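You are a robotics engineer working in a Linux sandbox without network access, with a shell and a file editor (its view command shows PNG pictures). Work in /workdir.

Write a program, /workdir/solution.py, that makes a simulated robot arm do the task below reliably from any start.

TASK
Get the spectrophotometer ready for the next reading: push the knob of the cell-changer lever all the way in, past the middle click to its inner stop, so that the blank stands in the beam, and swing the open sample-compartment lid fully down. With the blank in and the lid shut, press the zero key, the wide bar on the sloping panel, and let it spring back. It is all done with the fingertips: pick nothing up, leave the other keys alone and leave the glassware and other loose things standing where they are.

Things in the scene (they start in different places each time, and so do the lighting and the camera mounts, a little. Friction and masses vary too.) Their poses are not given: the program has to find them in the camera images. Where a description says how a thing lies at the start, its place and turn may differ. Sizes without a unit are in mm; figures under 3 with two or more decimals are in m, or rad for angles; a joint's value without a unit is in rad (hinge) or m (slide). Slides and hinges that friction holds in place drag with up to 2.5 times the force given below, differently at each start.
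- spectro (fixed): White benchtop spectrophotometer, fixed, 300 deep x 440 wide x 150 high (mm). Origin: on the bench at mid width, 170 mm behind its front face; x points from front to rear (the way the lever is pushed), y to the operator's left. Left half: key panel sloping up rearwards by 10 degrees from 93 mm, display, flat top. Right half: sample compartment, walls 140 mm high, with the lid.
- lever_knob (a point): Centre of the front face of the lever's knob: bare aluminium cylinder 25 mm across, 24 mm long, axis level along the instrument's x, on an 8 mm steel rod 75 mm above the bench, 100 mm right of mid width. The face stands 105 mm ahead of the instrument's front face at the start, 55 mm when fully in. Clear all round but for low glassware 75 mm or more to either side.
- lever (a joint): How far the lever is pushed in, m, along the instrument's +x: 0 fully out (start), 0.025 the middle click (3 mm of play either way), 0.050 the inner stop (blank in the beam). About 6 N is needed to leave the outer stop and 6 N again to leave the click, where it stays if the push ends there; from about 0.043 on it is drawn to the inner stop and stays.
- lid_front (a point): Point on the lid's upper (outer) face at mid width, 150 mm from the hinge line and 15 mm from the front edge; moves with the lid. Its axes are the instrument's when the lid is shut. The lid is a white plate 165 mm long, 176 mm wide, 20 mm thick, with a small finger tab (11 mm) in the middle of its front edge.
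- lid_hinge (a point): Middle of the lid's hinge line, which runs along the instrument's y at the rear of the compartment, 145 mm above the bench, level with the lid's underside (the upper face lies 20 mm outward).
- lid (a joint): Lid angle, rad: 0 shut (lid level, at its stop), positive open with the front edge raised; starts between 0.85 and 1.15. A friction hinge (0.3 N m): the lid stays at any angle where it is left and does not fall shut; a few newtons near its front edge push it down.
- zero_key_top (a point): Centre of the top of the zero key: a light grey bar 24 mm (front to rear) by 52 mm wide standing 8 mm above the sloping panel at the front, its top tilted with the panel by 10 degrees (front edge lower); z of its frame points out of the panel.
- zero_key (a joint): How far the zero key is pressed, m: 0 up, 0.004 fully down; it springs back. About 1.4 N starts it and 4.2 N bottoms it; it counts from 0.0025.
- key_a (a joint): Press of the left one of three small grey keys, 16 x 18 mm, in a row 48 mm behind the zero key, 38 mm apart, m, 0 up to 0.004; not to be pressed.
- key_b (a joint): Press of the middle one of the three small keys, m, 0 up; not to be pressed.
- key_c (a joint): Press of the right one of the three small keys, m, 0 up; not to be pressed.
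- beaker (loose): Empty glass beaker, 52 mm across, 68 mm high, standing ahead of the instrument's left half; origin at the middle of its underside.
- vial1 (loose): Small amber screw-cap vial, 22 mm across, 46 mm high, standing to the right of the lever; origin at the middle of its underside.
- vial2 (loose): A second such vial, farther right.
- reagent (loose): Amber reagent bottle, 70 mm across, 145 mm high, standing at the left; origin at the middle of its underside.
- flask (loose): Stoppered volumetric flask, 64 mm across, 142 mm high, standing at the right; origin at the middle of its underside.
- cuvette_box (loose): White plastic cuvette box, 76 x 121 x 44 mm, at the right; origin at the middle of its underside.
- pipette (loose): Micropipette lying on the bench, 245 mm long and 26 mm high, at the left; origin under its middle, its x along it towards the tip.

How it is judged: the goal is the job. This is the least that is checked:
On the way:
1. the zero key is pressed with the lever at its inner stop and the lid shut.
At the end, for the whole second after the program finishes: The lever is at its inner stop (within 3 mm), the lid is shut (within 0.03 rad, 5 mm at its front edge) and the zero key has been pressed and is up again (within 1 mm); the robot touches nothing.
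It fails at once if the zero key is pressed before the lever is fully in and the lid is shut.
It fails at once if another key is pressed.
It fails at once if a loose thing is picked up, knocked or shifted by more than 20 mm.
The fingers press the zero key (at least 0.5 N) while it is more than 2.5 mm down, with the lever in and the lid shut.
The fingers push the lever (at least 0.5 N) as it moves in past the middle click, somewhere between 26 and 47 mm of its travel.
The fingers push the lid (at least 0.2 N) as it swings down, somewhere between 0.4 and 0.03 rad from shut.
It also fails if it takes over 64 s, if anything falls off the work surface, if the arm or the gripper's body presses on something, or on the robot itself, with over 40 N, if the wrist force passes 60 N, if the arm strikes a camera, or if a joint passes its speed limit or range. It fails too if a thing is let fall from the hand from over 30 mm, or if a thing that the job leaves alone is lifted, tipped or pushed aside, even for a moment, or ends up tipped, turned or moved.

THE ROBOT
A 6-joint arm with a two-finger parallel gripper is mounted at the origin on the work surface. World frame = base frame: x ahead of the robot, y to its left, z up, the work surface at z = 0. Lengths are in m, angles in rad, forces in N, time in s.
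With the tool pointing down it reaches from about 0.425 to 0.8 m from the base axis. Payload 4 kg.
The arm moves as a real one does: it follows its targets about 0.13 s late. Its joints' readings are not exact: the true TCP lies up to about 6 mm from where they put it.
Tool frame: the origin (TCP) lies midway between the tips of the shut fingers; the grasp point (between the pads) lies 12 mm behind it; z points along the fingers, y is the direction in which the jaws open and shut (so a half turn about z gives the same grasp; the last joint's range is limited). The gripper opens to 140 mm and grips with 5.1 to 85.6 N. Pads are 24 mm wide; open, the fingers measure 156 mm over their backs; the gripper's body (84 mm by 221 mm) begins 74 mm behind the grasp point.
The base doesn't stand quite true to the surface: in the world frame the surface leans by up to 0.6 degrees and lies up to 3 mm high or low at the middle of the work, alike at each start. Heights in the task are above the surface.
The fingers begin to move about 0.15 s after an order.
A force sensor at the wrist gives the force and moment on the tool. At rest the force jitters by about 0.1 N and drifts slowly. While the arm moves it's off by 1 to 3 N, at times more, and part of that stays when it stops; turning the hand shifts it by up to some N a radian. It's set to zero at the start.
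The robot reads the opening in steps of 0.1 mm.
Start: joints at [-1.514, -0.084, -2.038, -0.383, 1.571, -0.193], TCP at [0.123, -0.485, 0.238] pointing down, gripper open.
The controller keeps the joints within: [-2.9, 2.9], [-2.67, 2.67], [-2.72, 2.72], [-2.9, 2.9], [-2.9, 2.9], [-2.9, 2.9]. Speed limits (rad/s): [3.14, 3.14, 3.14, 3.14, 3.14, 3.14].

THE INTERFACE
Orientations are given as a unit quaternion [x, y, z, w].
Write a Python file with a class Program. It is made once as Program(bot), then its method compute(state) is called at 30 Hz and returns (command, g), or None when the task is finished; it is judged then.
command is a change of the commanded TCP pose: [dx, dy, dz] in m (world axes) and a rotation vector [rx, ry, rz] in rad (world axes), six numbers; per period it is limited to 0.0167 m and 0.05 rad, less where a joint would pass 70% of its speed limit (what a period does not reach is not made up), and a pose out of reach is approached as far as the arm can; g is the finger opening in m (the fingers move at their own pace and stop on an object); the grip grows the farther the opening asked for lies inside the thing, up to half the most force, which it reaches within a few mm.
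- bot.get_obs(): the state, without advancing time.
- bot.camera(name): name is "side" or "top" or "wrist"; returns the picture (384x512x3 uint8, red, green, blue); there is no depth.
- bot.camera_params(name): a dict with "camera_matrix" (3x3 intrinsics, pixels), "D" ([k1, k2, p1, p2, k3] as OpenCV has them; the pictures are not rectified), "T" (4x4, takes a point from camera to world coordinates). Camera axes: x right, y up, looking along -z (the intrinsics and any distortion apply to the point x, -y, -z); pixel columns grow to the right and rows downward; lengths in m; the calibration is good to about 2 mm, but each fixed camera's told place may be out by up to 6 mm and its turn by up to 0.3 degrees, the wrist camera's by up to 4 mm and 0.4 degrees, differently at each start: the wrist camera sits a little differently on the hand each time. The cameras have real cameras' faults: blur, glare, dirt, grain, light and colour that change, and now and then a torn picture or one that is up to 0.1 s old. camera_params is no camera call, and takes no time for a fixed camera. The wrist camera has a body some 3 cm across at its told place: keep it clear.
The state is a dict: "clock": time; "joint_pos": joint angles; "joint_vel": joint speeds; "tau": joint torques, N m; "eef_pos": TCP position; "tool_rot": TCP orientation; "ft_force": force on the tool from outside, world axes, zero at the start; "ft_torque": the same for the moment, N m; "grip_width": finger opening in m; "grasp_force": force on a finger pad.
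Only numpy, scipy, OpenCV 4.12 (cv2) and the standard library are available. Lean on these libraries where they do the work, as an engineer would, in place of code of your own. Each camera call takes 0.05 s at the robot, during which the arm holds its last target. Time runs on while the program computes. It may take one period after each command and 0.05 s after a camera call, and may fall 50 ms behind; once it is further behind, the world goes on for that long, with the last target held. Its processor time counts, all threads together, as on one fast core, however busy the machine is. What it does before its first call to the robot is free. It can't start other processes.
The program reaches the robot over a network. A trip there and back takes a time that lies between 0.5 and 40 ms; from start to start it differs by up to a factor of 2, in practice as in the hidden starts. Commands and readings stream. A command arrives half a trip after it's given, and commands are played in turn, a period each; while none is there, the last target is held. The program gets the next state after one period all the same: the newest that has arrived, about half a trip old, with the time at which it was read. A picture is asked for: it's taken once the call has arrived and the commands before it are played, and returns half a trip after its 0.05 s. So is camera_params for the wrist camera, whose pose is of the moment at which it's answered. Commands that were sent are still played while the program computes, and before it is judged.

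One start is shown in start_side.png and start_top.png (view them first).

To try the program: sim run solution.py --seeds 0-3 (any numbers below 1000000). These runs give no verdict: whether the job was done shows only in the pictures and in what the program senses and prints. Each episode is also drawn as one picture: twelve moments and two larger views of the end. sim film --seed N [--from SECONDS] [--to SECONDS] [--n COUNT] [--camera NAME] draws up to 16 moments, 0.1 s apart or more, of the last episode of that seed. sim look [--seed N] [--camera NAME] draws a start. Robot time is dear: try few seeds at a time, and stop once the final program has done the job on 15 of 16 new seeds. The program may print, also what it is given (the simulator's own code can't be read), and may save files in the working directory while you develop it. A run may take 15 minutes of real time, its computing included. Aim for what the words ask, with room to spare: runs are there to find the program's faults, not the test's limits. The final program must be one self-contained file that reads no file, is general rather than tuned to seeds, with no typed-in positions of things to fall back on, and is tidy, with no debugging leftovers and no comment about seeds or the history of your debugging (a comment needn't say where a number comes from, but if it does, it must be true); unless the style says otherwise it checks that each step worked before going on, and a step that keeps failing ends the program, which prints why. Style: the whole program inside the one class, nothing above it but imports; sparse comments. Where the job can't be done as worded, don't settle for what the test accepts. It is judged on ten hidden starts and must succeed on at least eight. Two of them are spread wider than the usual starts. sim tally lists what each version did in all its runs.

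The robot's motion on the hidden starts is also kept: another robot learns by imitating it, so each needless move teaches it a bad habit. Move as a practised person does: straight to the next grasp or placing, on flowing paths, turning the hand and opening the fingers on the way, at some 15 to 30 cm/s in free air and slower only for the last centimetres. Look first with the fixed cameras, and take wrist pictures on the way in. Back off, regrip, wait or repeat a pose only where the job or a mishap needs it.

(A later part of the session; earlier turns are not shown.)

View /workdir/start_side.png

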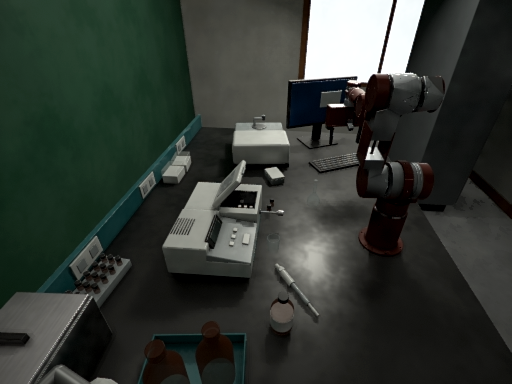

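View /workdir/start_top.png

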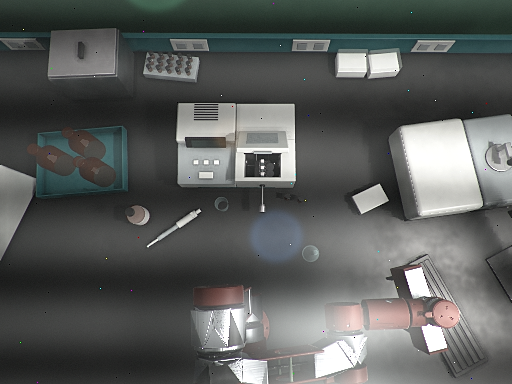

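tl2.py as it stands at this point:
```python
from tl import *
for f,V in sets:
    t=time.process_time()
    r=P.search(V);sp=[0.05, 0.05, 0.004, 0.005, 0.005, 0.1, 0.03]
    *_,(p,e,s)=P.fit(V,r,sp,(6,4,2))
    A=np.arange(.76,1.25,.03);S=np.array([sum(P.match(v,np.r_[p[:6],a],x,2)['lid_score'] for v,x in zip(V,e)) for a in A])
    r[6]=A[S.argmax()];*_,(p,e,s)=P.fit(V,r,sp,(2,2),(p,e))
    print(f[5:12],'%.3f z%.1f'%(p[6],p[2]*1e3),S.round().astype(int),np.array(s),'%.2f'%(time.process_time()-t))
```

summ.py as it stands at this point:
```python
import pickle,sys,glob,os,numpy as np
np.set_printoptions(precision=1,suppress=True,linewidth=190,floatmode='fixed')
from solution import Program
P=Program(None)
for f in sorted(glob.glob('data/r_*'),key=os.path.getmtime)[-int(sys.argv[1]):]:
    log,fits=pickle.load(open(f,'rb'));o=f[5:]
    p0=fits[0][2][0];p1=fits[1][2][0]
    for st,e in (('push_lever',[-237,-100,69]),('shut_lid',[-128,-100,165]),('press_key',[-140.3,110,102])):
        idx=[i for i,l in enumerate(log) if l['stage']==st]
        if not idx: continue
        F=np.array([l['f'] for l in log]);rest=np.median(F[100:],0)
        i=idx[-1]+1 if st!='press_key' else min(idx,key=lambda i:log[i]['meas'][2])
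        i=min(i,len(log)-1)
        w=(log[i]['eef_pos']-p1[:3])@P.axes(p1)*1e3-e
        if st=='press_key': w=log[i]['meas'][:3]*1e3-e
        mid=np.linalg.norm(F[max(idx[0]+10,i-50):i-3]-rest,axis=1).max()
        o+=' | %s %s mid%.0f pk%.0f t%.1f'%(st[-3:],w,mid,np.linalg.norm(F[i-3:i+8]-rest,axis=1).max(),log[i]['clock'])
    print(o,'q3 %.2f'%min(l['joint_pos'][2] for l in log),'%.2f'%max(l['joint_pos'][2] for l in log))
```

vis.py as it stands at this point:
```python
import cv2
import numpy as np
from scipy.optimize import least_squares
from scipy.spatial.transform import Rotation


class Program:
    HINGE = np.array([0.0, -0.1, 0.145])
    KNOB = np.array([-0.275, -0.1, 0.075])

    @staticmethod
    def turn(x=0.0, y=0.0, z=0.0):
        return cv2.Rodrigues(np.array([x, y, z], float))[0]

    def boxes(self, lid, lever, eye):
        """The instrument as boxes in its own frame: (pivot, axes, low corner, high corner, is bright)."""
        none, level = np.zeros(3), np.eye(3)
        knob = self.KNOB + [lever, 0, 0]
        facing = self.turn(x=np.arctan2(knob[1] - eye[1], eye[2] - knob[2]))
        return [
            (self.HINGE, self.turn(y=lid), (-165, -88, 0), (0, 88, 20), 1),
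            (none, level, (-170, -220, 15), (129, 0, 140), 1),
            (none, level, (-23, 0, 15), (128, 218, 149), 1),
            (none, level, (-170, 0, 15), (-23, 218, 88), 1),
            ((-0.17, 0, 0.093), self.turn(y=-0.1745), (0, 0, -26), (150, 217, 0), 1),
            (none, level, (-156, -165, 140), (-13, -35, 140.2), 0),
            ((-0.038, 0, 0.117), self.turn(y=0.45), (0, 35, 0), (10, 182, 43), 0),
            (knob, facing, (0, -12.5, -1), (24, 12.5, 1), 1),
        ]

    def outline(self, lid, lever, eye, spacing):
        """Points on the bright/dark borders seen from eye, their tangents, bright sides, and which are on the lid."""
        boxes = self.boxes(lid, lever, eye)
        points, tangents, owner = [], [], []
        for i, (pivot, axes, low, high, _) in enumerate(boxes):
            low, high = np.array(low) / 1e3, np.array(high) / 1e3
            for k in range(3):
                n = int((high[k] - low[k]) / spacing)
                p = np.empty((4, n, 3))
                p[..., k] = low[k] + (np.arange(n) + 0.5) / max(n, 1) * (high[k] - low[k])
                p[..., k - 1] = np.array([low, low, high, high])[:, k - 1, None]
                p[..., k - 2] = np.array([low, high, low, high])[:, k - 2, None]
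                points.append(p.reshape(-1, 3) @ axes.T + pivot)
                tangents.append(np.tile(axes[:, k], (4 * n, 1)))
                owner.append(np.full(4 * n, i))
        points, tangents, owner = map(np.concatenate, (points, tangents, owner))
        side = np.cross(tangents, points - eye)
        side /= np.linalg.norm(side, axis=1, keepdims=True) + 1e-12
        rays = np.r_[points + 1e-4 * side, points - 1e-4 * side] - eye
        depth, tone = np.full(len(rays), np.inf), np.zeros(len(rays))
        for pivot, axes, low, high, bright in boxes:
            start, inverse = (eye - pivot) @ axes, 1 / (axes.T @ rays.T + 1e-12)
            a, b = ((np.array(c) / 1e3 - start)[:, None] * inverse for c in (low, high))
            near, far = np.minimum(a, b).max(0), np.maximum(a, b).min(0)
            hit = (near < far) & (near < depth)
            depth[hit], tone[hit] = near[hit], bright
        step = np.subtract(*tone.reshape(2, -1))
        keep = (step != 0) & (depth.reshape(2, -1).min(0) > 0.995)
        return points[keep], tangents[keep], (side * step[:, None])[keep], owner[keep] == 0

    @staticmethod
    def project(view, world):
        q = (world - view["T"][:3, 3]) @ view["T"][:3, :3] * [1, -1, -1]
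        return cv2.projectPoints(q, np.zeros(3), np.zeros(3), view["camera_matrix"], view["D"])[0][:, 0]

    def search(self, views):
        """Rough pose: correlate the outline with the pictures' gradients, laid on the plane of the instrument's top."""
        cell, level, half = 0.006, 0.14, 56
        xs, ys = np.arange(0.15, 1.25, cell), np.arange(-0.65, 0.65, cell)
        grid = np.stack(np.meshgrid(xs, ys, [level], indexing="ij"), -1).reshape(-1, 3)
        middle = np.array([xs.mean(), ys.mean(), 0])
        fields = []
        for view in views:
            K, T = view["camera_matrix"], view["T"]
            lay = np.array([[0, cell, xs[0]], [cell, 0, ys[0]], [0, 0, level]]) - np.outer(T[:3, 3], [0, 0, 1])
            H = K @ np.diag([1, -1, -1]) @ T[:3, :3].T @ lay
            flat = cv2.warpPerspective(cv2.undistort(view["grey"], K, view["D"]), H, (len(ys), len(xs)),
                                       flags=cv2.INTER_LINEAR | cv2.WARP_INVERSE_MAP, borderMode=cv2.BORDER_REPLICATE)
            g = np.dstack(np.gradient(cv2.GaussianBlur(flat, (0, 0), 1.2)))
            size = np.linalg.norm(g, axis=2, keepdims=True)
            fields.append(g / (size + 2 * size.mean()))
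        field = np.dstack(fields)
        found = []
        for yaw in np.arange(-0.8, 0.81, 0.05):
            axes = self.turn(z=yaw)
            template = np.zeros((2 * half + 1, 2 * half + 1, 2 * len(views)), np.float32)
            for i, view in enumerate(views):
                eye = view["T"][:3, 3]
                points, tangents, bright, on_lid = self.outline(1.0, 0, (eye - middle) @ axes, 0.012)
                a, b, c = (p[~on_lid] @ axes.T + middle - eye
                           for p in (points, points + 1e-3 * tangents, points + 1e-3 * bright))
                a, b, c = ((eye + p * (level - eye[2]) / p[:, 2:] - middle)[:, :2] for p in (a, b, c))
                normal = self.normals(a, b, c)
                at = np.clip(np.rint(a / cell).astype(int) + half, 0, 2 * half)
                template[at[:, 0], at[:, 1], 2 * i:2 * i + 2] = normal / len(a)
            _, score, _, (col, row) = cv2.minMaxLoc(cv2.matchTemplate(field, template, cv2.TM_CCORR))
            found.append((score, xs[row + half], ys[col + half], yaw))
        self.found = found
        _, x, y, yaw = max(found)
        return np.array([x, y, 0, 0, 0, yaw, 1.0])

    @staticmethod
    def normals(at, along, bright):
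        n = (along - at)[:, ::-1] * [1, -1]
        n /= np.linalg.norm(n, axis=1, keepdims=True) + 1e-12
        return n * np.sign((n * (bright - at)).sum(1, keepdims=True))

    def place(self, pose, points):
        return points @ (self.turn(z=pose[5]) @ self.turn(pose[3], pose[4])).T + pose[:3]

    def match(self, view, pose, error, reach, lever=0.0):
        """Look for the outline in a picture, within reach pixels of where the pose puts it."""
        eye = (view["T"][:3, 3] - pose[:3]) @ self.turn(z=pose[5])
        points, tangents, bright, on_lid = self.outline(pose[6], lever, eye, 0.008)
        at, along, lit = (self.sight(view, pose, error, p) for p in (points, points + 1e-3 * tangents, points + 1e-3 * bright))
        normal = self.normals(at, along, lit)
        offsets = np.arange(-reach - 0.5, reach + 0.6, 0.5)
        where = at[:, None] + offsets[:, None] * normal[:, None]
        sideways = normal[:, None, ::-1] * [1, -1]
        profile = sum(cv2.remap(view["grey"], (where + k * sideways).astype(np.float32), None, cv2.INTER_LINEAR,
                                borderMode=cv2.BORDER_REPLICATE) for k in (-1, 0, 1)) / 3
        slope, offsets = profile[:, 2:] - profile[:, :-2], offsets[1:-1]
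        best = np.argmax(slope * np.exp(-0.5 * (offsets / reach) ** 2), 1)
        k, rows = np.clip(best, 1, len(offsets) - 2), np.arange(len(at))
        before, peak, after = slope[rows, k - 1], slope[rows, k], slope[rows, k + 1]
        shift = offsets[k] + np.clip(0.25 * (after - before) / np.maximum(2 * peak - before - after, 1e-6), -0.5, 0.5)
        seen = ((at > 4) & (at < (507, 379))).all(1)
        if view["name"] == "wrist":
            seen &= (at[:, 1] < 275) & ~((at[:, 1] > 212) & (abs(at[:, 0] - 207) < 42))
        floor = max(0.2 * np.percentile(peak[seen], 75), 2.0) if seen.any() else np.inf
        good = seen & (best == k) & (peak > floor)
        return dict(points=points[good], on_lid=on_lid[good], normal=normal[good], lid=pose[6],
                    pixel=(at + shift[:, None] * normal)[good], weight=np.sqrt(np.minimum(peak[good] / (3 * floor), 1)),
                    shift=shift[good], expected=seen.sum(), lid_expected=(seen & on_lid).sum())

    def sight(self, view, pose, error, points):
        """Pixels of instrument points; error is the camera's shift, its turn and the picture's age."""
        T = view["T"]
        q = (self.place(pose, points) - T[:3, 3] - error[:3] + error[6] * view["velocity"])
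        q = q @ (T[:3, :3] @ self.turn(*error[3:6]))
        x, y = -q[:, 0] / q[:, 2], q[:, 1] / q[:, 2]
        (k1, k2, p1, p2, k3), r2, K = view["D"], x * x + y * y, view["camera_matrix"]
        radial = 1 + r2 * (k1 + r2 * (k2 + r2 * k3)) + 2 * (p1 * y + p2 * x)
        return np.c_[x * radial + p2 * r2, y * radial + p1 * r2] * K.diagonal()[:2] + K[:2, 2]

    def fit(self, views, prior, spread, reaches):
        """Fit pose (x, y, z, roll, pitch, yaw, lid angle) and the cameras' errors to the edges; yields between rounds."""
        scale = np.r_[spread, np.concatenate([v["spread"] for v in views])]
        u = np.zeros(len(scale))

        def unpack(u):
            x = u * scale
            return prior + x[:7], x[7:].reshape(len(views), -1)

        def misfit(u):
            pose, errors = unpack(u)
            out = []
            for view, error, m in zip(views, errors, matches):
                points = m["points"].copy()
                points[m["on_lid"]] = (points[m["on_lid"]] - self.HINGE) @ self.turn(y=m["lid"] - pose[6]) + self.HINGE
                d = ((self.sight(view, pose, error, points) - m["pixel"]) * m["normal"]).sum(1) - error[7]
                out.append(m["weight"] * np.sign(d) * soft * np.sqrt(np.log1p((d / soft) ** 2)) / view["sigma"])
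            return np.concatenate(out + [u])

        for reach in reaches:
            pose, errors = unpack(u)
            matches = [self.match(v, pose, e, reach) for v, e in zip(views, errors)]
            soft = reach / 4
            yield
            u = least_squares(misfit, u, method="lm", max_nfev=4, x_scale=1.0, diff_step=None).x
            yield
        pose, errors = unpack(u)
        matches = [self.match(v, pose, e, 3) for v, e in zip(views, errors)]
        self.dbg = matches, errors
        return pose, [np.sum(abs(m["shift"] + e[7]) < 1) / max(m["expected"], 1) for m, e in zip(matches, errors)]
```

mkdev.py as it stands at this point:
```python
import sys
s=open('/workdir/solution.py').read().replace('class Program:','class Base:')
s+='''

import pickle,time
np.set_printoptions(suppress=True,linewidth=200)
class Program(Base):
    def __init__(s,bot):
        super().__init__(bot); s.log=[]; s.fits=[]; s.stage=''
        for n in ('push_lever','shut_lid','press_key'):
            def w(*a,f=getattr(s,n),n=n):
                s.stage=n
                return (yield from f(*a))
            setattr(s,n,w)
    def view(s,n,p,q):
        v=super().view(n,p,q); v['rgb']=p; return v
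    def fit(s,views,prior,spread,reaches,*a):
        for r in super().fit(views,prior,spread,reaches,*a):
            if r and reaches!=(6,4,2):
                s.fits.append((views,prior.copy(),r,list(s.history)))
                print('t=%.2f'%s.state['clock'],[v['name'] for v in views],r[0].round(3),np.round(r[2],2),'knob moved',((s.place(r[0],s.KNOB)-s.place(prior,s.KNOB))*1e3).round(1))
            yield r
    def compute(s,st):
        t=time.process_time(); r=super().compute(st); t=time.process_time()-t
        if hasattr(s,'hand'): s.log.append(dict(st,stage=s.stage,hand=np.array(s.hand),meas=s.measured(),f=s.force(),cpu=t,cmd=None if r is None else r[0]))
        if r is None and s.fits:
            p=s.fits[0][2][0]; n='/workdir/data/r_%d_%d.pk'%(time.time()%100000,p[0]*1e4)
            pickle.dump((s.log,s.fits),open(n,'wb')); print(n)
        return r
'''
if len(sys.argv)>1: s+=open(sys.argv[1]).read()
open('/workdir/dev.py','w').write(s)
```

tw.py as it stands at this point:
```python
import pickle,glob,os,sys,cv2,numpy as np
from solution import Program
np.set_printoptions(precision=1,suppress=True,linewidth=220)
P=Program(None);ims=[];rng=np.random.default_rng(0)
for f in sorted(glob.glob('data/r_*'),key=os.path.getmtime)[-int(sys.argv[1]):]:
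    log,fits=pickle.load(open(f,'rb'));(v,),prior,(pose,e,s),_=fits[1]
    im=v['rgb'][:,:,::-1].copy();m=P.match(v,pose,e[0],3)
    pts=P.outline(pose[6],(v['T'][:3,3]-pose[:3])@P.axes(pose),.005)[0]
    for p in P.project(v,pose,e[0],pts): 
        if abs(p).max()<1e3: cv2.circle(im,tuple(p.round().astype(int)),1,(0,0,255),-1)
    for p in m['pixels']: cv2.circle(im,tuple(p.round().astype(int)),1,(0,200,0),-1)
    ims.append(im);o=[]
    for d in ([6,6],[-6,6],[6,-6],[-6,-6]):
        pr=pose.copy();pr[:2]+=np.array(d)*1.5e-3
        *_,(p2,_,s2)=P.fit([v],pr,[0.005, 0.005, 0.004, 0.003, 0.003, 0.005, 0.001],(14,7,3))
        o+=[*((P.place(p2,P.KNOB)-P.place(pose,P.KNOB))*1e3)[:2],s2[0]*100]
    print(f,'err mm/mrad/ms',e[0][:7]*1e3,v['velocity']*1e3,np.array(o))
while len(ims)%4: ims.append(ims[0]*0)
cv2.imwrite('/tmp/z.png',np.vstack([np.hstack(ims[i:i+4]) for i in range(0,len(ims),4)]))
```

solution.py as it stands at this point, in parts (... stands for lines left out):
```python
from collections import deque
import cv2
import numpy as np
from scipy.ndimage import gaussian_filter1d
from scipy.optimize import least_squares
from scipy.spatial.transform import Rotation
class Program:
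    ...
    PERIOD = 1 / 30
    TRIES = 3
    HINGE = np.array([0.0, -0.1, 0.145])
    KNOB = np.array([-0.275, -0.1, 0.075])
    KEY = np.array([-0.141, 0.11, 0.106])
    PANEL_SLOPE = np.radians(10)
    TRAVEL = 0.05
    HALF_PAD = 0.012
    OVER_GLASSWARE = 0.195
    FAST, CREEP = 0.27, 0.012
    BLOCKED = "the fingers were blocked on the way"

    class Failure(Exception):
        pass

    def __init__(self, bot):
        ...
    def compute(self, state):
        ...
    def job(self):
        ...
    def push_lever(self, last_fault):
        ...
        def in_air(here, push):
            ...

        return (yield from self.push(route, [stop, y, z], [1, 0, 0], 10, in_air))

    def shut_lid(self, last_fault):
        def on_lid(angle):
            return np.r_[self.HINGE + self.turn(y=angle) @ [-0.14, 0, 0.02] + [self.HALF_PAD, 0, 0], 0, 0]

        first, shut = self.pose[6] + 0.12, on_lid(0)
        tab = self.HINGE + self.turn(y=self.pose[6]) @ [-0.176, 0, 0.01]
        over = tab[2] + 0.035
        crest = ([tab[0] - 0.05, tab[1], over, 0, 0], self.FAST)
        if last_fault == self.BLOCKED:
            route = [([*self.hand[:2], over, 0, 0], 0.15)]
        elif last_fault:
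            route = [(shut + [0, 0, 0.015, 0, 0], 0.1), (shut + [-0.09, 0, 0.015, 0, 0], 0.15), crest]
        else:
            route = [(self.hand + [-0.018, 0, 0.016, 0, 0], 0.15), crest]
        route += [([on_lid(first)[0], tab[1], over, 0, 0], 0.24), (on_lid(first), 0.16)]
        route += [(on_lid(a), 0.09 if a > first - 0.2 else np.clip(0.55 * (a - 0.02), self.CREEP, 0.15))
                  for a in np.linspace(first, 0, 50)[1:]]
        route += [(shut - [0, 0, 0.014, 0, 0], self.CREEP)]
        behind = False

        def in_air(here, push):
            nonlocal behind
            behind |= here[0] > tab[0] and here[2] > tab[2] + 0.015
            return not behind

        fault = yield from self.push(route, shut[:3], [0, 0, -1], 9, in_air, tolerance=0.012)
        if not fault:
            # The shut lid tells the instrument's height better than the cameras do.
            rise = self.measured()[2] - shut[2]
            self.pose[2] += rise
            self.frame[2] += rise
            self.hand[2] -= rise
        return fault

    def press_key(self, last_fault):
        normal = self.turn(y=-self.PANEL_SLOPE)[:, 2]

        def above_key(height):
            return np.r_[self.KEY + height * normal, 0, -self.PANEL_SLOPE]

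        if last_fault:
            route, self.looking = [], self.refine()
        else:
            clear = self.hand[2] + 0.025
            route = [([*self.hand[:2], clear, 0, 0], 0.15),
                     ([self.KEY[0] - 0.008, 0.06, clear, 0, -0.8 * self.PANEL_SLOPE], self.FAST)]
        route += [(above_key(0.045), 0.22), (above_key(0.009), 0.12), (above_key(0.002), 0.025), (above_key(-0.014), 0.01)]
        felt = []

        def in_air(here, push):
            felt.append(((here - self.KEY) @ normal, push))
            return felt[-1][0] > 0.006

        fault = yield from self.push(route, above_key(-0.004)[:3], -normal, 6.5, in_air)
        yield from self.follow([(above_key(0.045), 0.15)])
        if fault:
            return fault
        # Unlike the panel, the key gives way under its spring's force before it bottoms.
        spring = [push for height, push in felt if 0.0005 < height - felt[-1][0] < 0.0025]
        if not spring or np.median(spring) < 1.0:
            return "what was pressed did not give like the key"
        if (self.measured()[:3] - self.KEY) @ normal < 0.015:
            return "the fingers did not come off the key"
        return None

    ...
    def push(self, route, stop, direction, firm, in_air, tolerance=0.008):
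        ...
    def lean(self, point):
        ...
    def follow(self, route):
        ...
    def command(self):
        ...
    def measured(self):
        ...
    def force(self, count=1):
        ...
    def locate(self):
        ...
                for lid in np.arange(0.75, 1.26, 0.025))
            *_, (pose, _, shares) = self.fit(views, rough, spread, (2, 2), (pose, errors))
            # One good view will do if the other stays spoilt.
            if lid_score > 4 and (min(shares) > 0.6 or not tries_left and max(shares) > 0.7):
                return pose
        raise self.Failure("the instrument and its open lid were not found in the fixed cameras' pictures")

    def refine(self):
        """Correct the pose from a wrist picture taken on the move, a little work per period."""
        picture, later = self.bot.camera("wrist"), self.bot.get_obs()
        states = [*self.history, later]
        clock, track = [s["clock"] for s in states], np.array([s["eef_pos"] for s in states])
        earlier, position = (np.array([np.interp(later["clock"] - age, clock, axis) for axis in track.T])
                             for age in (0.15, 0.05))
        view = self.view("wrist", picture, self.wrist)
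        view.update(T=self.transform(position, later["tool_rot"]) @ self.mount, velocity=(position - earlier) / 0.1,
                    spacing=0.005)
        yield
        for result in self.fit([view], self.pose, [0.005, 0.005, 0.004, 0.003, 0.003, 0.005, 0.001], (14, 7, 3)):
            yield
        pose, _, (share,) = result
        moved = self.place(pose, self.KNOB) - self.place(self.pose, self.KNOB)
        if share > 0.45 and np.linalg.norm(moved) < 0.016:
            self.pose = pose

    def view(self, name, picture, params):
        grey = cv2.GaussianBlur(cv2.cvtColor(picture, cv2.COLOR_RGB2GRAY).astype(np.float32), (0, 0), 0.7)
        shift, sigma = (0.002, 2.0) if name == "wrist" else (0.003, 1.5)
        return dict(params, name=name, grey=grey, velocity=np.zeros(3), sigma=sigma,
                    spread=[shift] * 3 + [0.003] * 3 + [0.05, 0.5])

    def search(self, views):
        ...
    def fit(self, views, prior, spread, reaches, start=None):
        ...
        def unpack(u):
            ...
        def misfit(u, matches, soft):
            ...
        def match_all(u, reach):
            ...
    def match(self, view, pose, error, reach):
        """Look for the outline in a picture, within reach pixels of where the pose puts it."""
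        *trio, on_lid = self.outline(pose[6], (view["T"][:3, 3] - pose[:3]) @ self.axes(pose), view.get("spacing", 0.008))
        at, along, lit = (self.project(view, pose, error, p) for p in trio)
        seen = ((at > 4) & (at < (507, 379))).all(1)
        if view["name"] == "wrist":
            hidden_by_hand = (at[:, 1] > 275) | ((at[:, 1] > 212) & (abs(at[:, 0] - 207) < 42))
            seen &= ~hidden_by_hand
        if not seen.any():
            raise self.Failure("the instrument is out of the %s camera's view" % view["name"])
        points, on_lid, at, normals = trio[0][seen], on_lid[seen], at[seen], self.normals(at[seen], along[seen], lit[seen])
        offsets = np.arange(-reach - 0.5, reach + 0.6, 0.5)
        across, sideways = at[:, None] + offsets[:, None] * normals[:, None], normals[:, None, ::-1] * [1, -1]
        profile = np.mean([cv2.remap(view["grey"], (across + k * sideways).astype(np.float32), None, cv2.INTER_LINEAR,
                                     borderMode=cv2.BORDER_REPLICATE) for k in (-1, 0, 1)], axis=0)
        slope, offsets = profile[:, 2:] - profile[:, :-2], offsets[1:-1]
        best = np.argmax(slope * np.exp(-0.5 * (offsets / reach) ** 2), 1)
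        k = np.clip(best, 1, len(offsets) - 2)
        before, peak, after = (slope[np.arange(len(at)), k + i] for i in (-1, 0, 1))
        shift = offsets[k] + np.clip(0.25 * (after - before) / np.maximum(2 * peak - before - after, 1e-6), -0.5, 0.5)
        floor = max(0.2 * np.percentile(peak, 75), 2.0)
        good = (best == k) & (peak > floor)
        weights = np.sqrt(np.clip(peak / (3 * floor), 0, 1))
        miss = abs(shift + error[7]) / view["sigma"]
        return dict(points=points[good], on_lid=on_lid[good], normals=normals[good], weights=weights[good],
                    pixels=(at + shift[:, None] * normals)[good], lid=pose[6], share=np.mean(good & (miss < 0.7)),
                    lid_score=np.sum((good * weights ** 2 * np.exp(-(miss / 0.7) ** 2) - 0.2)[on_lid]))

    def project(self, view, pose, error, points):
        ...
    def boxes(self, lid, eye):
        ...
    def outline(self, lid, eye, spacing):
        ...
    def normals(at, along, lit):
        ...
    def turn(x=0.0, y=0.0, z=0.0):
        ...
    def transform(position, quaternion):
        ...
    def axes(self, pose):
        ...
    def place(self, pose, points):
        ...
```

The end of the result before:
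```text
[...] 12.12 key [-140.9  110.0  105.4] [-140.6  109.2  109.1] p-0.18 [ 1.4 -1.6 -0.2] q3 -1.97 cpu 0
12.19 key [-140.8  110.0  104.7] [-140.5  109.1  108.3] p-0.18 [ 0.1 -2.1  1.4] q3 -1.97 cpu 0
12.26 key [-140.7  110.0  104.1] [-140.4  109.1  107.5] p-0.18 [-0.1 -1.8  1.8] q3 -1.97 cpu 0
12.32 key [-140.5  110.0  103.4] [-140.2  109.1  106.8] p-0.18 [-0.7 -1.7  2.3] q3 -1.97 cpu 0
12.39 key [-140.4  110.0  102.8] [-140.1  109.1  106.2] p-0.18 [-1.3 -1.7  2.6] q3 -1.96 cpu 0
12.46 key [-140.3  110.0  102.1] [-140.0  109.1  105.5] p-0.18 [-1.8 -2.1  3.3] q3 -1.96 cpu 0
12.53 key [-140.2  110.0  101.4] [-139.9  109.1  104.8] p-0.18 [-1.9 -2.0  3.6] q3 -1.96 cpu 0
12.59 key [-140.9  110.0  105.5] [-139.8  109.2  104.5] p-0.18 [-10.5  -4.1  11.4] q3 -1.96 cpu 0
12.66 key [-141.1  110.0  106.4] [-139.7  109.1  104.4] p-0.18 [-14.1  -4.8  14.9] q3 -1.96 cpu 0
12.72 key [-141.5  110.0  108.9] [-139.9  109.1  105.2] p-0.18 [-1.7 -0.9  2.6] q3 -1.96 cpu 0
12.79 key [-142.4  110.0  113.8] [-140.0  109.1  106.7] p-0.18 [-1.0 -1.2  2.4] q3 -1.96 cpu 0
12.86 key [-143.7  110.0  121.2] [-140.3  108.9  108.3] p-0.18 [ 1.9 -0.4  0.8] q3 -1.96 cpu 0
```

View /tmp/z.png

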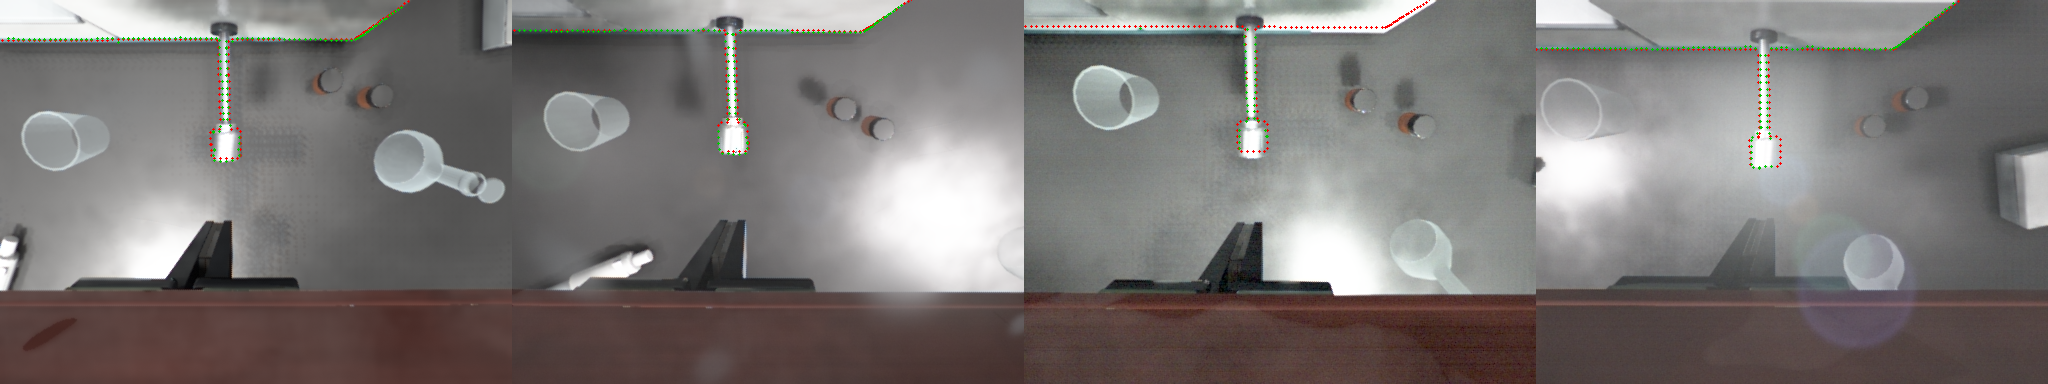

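```bash
cd /workdir; python3 - <<'E'
s=open('solution.py').read()
def rep(a,b):
    global s
    assert s.count(a)==1,a
    s=s.replace(a,b)
a=s.index("    def refine(");b=s.index("    def view(")
s=s[:a]+'''    def refine(self):
        """Correct the pose from a wrist picture taken on the move, a little work per period; retake a spoilt one."""
        spread = [0.007, 0.007, 0.004, 0.003, 0.003, 0.005, 0.001]
        for _ in range(2):
            picture, latest = self.bot.camera("wrist"), self.bot.get_obs()
            states = [*self.history, latest]
            clock, track = [s["clock"] for s in states], np.array([s["eef_pos"] for s in states])
            earlier, position = (np.array([np.interp(latest["clock"] - age, clock, axis) for axis in track.T])
                                 for age in (0.15, 0.05))
            view = self.view("wrist", picture, self.wrist)
            view.update(T=self.transform(position, latest["tool_rot"]) @ self.mount, velocity=(position - earlier) / 0.1)
            for result in self.fit([view], self.pose, spread, (24, 12, 6, 3)):
                yield
            pose, _, (share,) = result
            if share > 0.45 and np.linalg.norm(self.place(pose, self.KNOB) - self.place(self.pose, self.KNOB)) < 0.022:
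                self.pose = pose
                return

'''+s[b:]
rep('''        shift, sigma = (0.002, 2.0) if name == "wrist" else (0.003, 1.5)
        return dict(params, name=name, grey=grey, velocity=np.zeros(3), sigma=sigma,
''','''        shift, sigma, spacing = (0.002, 2.0, 0.005) if name == "wrist" else (0.003, 1.5, 0.008)
        # spread: the camera's shift and turn, the picture's age, and the bloom of bright edges in pixels
        return dict(params, name=name, grey=grey, velocity=np.zeros(3), sigma=sigma, spacing=spacing,
''')
rep('view.get("spacing", 0.008)','view["spacing"]')
rep('''        if not seen.any():
            raise self.Failure("the instrument is out of the %s camera's view" % view["name"])
        points, on_lid, at, normals = trio[0][seen], on_lid[seen], at[seen], self.normals(at[seen], along[seen], lit[seen])
''','''        normals = self.normals(at, along, lit)
''')
rep("np.percentile(peak, 75), 2.0)","np.percentile(np.r_[peak[seen], 0], 75), 2.0)")
rep("good = (best == k)","good = seen & (best == k)")
rep("points=points[good], on_lid","points=trio[0][good], on_lid")
rep('''lid=pose[6], share=np.mean(good & (miss < 0.7)),
''','''lid=pose[6],
                    share=np.sum(good & (miss < 0.7)) / max(seen.sum(), 20),
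''')
rep("- 0.2)[on_lid])","- 0.2)[on_lid & seen])")
rep("FAST, CREEP = 0.27, 0.012","FAST, CREEP = 0.27, 0.01")
rep("(above_key(0.009), 0.12), (above_key(0.002), 0.025), (above_key(-0.014), 0.01)]","(above_key(0.008), 0.12),\n                  (above_key(0.001), 0.025), (above_key(-0.014), self.CREEP)]")
rep("first, shut = self.pose[6] + 0.12, on_lid(0)","first, shut = self.pose[6] + 0.12, on_lid(0) - [0, 0, self.LID_SINK, 0, 0]")
rep("    HALF_PAD = 0.012\n","    HALF_PAD = 0.012\n    LID_SINK = 0.0025  # the lid's stop is felt this much lower than its dimensions put it\n")
rep("0.55 * (a - 0.02)","0.55 * (a - 0.005)")
rep("[0, 0, 0.014, 0, 0], self.CREEP","[0, 0, 0.013, 0, 0], self.CREEP")
rep("            self.hand[2] -= rise\n","            self.hand[2] -= rise\n            self.pose[6] = 0\n")
open('solution.py','w').write(s)
d=open('mkdev.py').read()
d=d.replace("prior.copy(),r,","prior.copy(),(r[0].copy(),*r[1:]),")
open('mkdev.py','w').write(d)
t=open('tw.py').read()
t=t.replace("    im=v['rgb']","    v['spacing']=.005;SP=[0.007, 0.007, 0.004, 0.003, 0.003, 0.005, 0.001];*_,(pose,e,s)=P.fit([v],prior,SP,(24,12,6,3))\n    im=v['rgb']").replace("[0.005, 0.005, 0.004, 0.003, 0.003, 0.005, 0.001],(14,7,3)","SP,(24,12,6,3)").replace("1.5e-3","2e-3")
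open('tw.py','w').write(t)
E
python3 tw.py 9; python3 tl2.py | cut -c1-22,88-
```

```text
p00_846 1.098 z-2.5 [-6] [0.98 0.92] 0.34
p01_849 0.942 z-2.6 [ 8] [0.99 0.94] 0.34
p02_356 1.035 z-1.5 [-34
p03_412 1.023 z-5.3 [-9] [0.95 0.93] 0.34
p04_416 0.863 z-3.1 [ 9] [0.98 0.92] 0.35
p05_417 0.887 z1.2 [ -] [0.91 0.89] 0.33
p06_884 1.150 z-1.2 [-3] [0.97 0.95] 0.34
p07_929 0.946 z-1.5 [-6] [0.89 0.88] 0.34
p08_933 1.113 z-1.6 [ 6] [0.96 0.93] 0.34
p09_963 1.067 z-3.6 [ 8] [1.   0.89] 0.33
p10_129 1.002 z-4.5 [ 6] [0.97 0.92] 0.33
p11_133 0.889 z-0.5 [ 8] [1.   0.94] 0.33
Traceback (most recent call last):
  File "/workdir/tw.py", line 6, in <module>
    log,fits=pickle.load(open(f,'rb'));(v,),prior,(pose,e,s),_=fits[1]
                                                  ^^^^^^^^^^
ValueError: not enough values to unpack (expected 3, got 2)
Traceback (most recent call last):
  File "/workdir/tl2.py", line 5, in <module>
    *_,(p,e,s)=P.fit(V,r,sp,(6,4,2))
    ^^^^^^^^^^
  File "/workdir/solution.py", line 330, in fit
    u = least_squares(misfit, u, method="lm", max_nfev=4, x_scale=1.0, args=(match_all(u, reach), reach / 4)).x
                                                                             ~~~~~~~~~^^^^^^^^^^
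  File "/workdir/solution.py", line 326, in match_all
    return [self.match(view, pose, error, reach) for view, error in zip(views, errors)]
            ~~~~~~~~~~^^^^^^^^^^^^^^^^^^^^^^^^^^
  File "/workdir/solution.py", line 336, in match
    *trio, on_lid = self.outline(pose[6], (view["T"][:3, 3] - pose[:3]) @ self.axes(pose), view["spacing"])
                                                                                           ~~~~^^^^^^^^^^^
KeyError: 'spacing'
```

```bash
cd /workdir; sed -i 's/(v,),prior,(pose,e,s),_=fits\[1\]/(v,),prior,_,_=fits[1]/' tw.py; python3 tw.py 9
```

View /tmp/z.png

```text
data/r_19073_7088.pk err mm/mrad/ms [ 0.5 -0.4  0.2  0.9 -0.1 -0.8 18. ] [   4.2    7.1 -158. ] [  0.5   1.4  88.9  -1.7   1.3  91.7   0.5  -0.7  88.9 -22.6  -2.5  21.4]
data/r_19279_7268.pk err mm/mrad/ms [ 0.3 -0.7 -0.   0.6 -0.7  0.3 -0.5] [   2.6    8.2 -158.3] [ 0.8  1.9 84.6 -1.4  1.9 84.5  0.9 -0.1 87.4 -1.4 -0.2 87.4]
data/r_19284_6775.pk err mm/mrad/ms [ 0.5 -0.1  0.   0.8 -0.6  0.8  1.7] [   4.2    8.1 -157.4] [ 0.6  1.4 75.6 -1.6  1.3 76.7  0.6 -0.7 75.6 -1.6 -0.8 75. ]
data/r_19284_7249.pk err mm/mrad/ms [ 0.4 -0.7  0.2  0.7  0.6 -1.4 24.4] [   5.9   12.1 -156.7] [ 0.6  1.7 83.  -1.7  1.7 83.   0.6 -0.4 83.  -1.6 -0.4 83.5]
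data/r_19285_6881.pk err mm/mrad/ms [ 0.6 -0.  -0.   0.7  0.2  0.  -2.5] [   3.7    6.2 -158.5] [ 0.4  1.1 90.  -1.8  1.1 91.1  0.4 -1.  89.9 -1.8 -1.  91.7]
data/r_19399_7249.pk err mm/mrad/ms [ 0.3 -0.6 -0.   0.5 -0.6  0.3  1.8] [   6.    12.  -156.8] [ 0.8  1.8 75.7 -2.4  1.8 82.4  0.8 -0.3 75.1 -1.5 -0.3 75.7]
data/r_19400_7267.pk err mm/mrad/ms [ 0.3 -0.8  0.5  0.9 -0.6  0.1 53.5] [   2.5    8.3 -158.4] [ 0.9  2.1 78.7 -1.4  2.  80.3  1.  -0.  82.  -1.4 -0.1 80.3]
data/r_19400_6775.pk err mm/mrad/ms [ 0.5 -0.1  0.   0.7 -0.5  0.7 -0.1] [   4.3    8.2 -157.3] [ 0.6  1.3 72.2 -1.6  1.2 71.6  0.6 -0.7 73.9 -1.7 -0.8 72.7]
data/r_19400_6881.pk err mm/mrad/ms [ 0.6 -0.  -0.1  0.6  0.2 -0.2 -7.4] [   3.7    6.2 -158.4] [ 0.4  1.1 89.4 -1.8  1.  89.4  0.4 -1.  83.7 -1.8 -1.  87.8]
```

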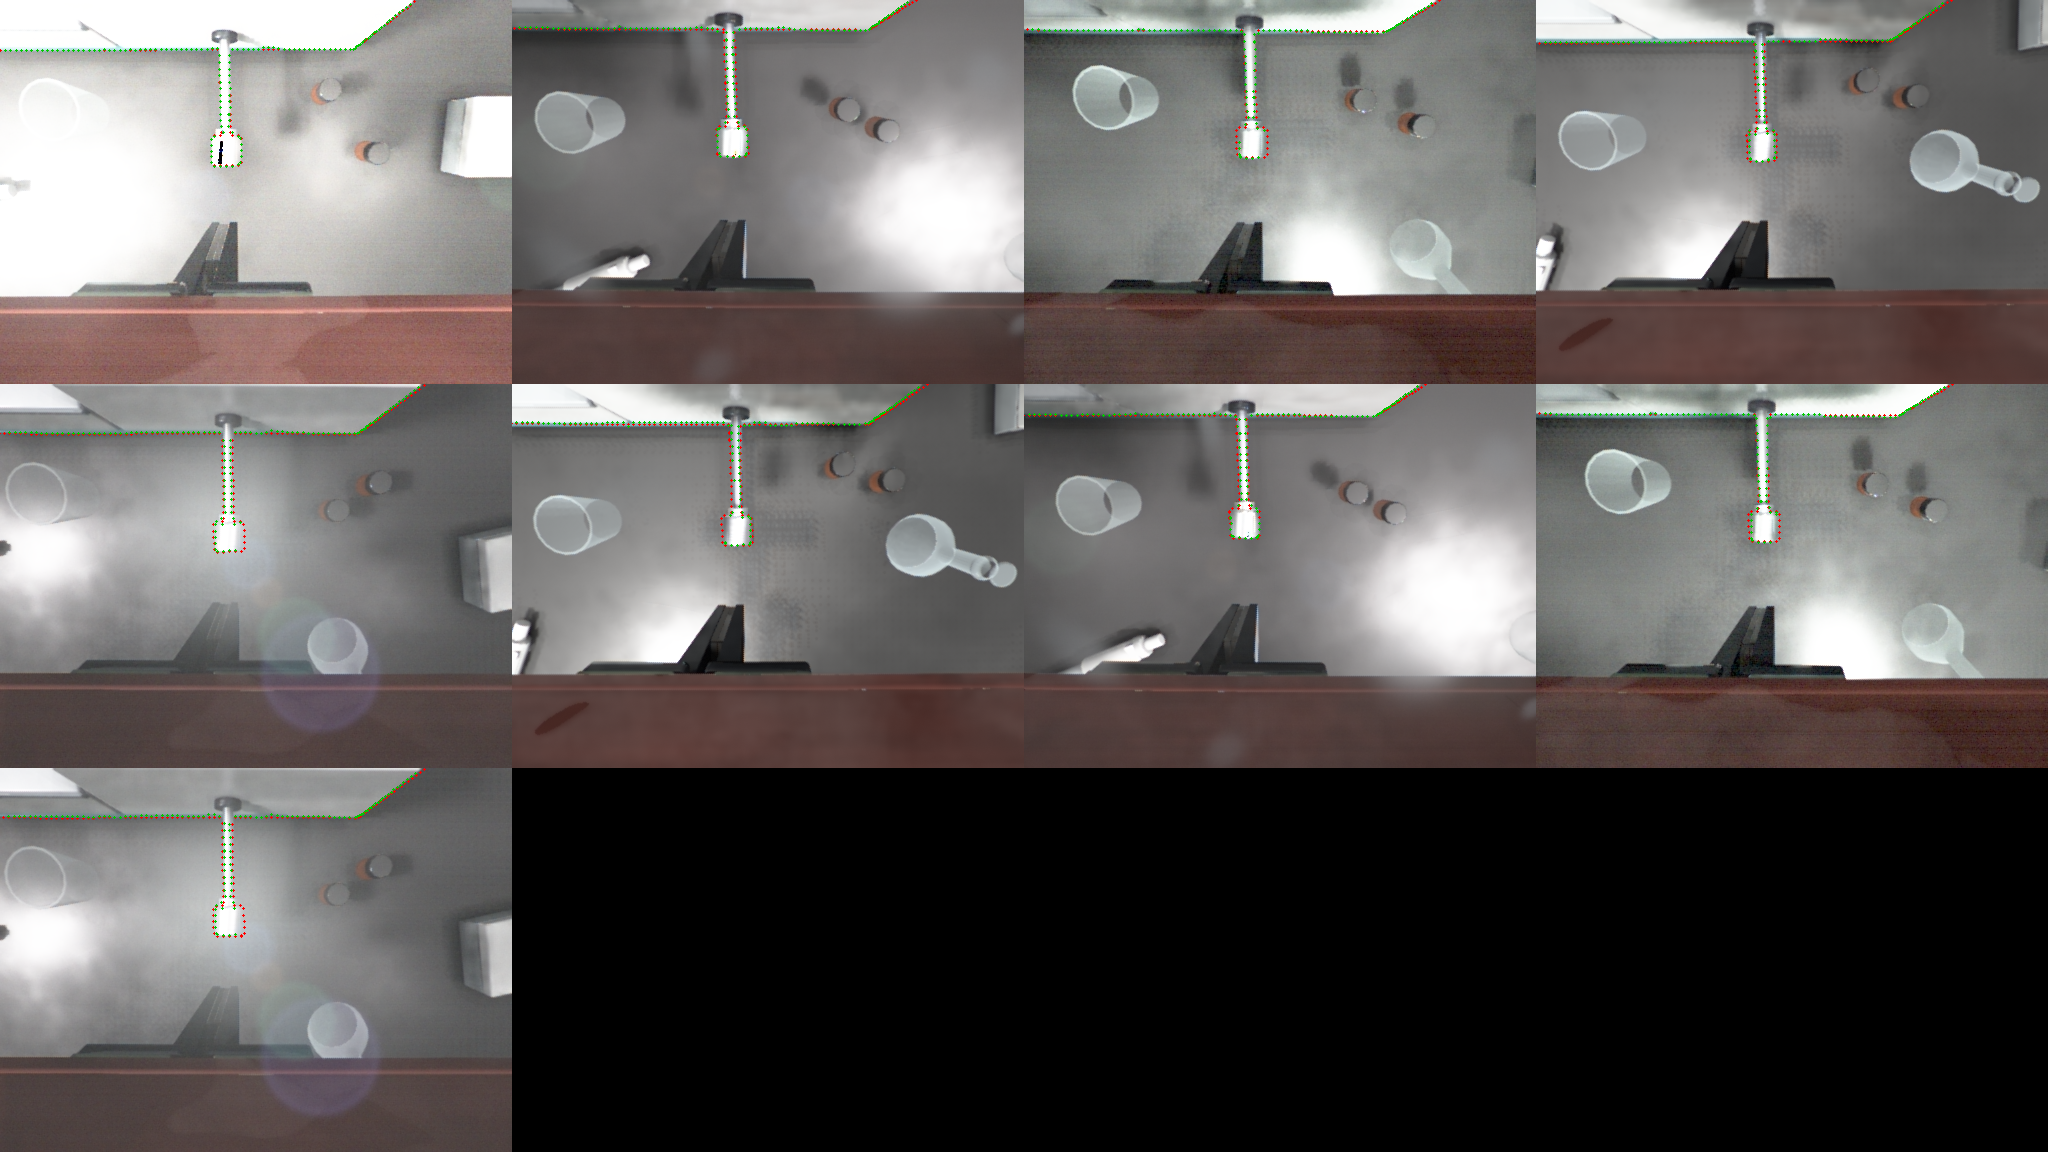

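```bash
cd /workdir; cat > inj.txt <<'E'

_P=Program
class Program(_P):
    blind=False
    def lean(s,p):
        return np.clip((0.47-np.hypot(*s.place(s.pose,np.array(p))[:2]))/0.26,0,0.3)
    def refine(s):
        if not s.blind: yield from super().refine()
    def push_lever(s,f):
        s.blind=not f
        s.pose[1]+=-0.025 if f else 0.035
        return (yield from super().push_lever(f))
    def press_key(s,f):
        s.KEY=Base.KEY+([0,0,0] if f else [0,.045,0])
        return (yield from super().press_key(f))
E
python3 mkdev.py inj.txt; cp dev.py inj.py; sim run inj.py --seeds 3; python3 mkdev.py; sim run dev.py --seeds 20-23; python3 summ.py 4
```

```text
seed 3: stopped at 6.92 s: the force at the wrist passed 60 N (6.92 s, 0.4 s of it while the program computed)
  peaks (forces smoothed over 0.04 s; joint_speed as a share of its limit): {'wrist_N': 61.25, 'joint_speed': 0.24}
  printed:
    t=0.00 ['top', 'side'] [ 0.648 -0.086  0.001  0.003  0.001  0.095  0.893] [0.91 0.9 ] knob moved [ -0.5 -11.7   1.1]
    lever: no stop was felt
    lever: the fingers were blocked on the way
seed 3 drawn, picture: /workdir/pics/film_23_3.png
1 run
seed 20: ran (15.42 s, 0.47 s of it while the program computed)
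  peaks (forces smoothed over 0.04 s; joint_speed as a share of its limit): {'wrist_N': 27.86, 'joint_speed': 0.31}
  printed:
    t=0.00 ['top', 'side'] [0.679 0.157 0.001 0.003 0.004 0.48  0.966] [0.98 0.88] knob moved [-1.6  3.1  1.5]
    t=3.39 ['wrist'] [0.674 0.162 0.001 0.004 0.005 0.478 0.966] [0.8] knob moved [-5.8  4.8  0. ]
    Lever in, lid shut, zero key pressed and released.
    /workdir/data/r_19536_6790.pk
seed 21: ran (15.31 s, 0.46 s of it while the program computed)
  peaks (forces smoothed over 0.04 s; joint_speed as a share of its limit): {'wrist_N': 25.0, 'joint_speed': 0.33}
  printed:
    t=0.00 ['top', 'side'] [ 0.679  0.18  -0.001  0.003  0.001  0.175  1.047] [0.88 0.86] knob moved [-2.9 -1.3 -1.3]
    t=3.58 ['wrist'] [ 0.678  0.179 -0.002  0.003  0.001  0.174  1.047] [0.82] knob moved [-1.3 -0.3 -0.3]
    Lever in, lid shut, zero key pressed and released.
    /workdir/data/r_19536_6786.pk
seed 22: ran (14.94 s, 0.47 s of it while the program computed)
  peaks (forces smoothed over 0.04 s; joint_speed as a share of its limit): {'wrist_N': 25.22, 'joint_speed': 0.33}
  printed:
    t=0.00 ['top', 'side'] [0.66  0.039 0.    0.005 0.001 0.284 0.993] [0.88 0.87] knob moved [-2.2  0.5  0.1]
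    t=3.05 ['wrist'] [ 0.657  0.044 -0.     0.005  0.001  0.29   0.993] [0.91] knob moved [-2.7  3.5 -0.7]
    Lever in, lid shut, zero key pressed and released.
    /workdir/data/r_19535_6604.pk
seed 23: ran (15.33 s, 0.44 s of it while the program computed)
  peaks (forces smoothed over 0.04 s; joint_speed as a share of its limit): {'wrist_N': 29.35, 'joint_speed': 0.33}
  printed:
    t=0.00 ['top', 'side'] [ 0.722 -0.054 -0.004 -0.001  0.002 -0.328  1.054] [0.86 0.82] knob moved [ -0.3 -14.7  -3.4]
    t=3.33 ['wrist'] [ 0.718 -0.045 -0.003 -0.001  0.002 -0.332  1.054] [0.82] knob moved [-4.4 10.1  1.2]
    Lever in, lid shut, zero key pressed and released.
    /workdir/data/r_19536_7224.pk
seed 20 drawn, picture: /workdir/pics/film_27_20.png
seed 21 drawn, picture: /workdir/pics/film_27_21.png
seed 22 drawn, picture: /workdir/pics/film_27_22.png
seed 23 drawn, picture: /workdir/pics/film_27_23.png
4 run
r_19535_6604.pk | ver [ 0.9 -1.5  1.0] mid19 pk23 t5.0 | lid [ 2.5 -1.7 -5.5] mid2 pk23 t10.2 | key [ 0.6 -1.4  0.8] mid3 pk27 t12.9 q3 -2.54 -1.28
r_19536_7224.pk | ver [ 0.8 -0.8  1.0] mid20 pk32 t5.5 | lid [ 1.1 -1.0 -3.7] mid2 pk24 t10.6 | key [ 1.0 -1.0 -0.0] mid4 pk22 t13.3 q3 -2.54 -1.20
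r_19536_6786.pk | ver [-1.5 -1.5  1.0] mid20 pk27 t5.5 | lid [ 0.3 -1.6 -4.5] mid4 pk17 t10.6 | key [ 0.3 -1.0  0.6] mid3 pk22 t13.3 q3 -2.53 -1.20
r_19536_6790.pk | ver [-0.8 -1.1  0.9] mid17 pk26 t5.4 | lid [ 0.8 -1.7 -7.6] mid5 pk28 t10.8 | key [-0.0 -1.2  1.4] mid4 pk27 t13.4 q3 -2.44 -1.13
```

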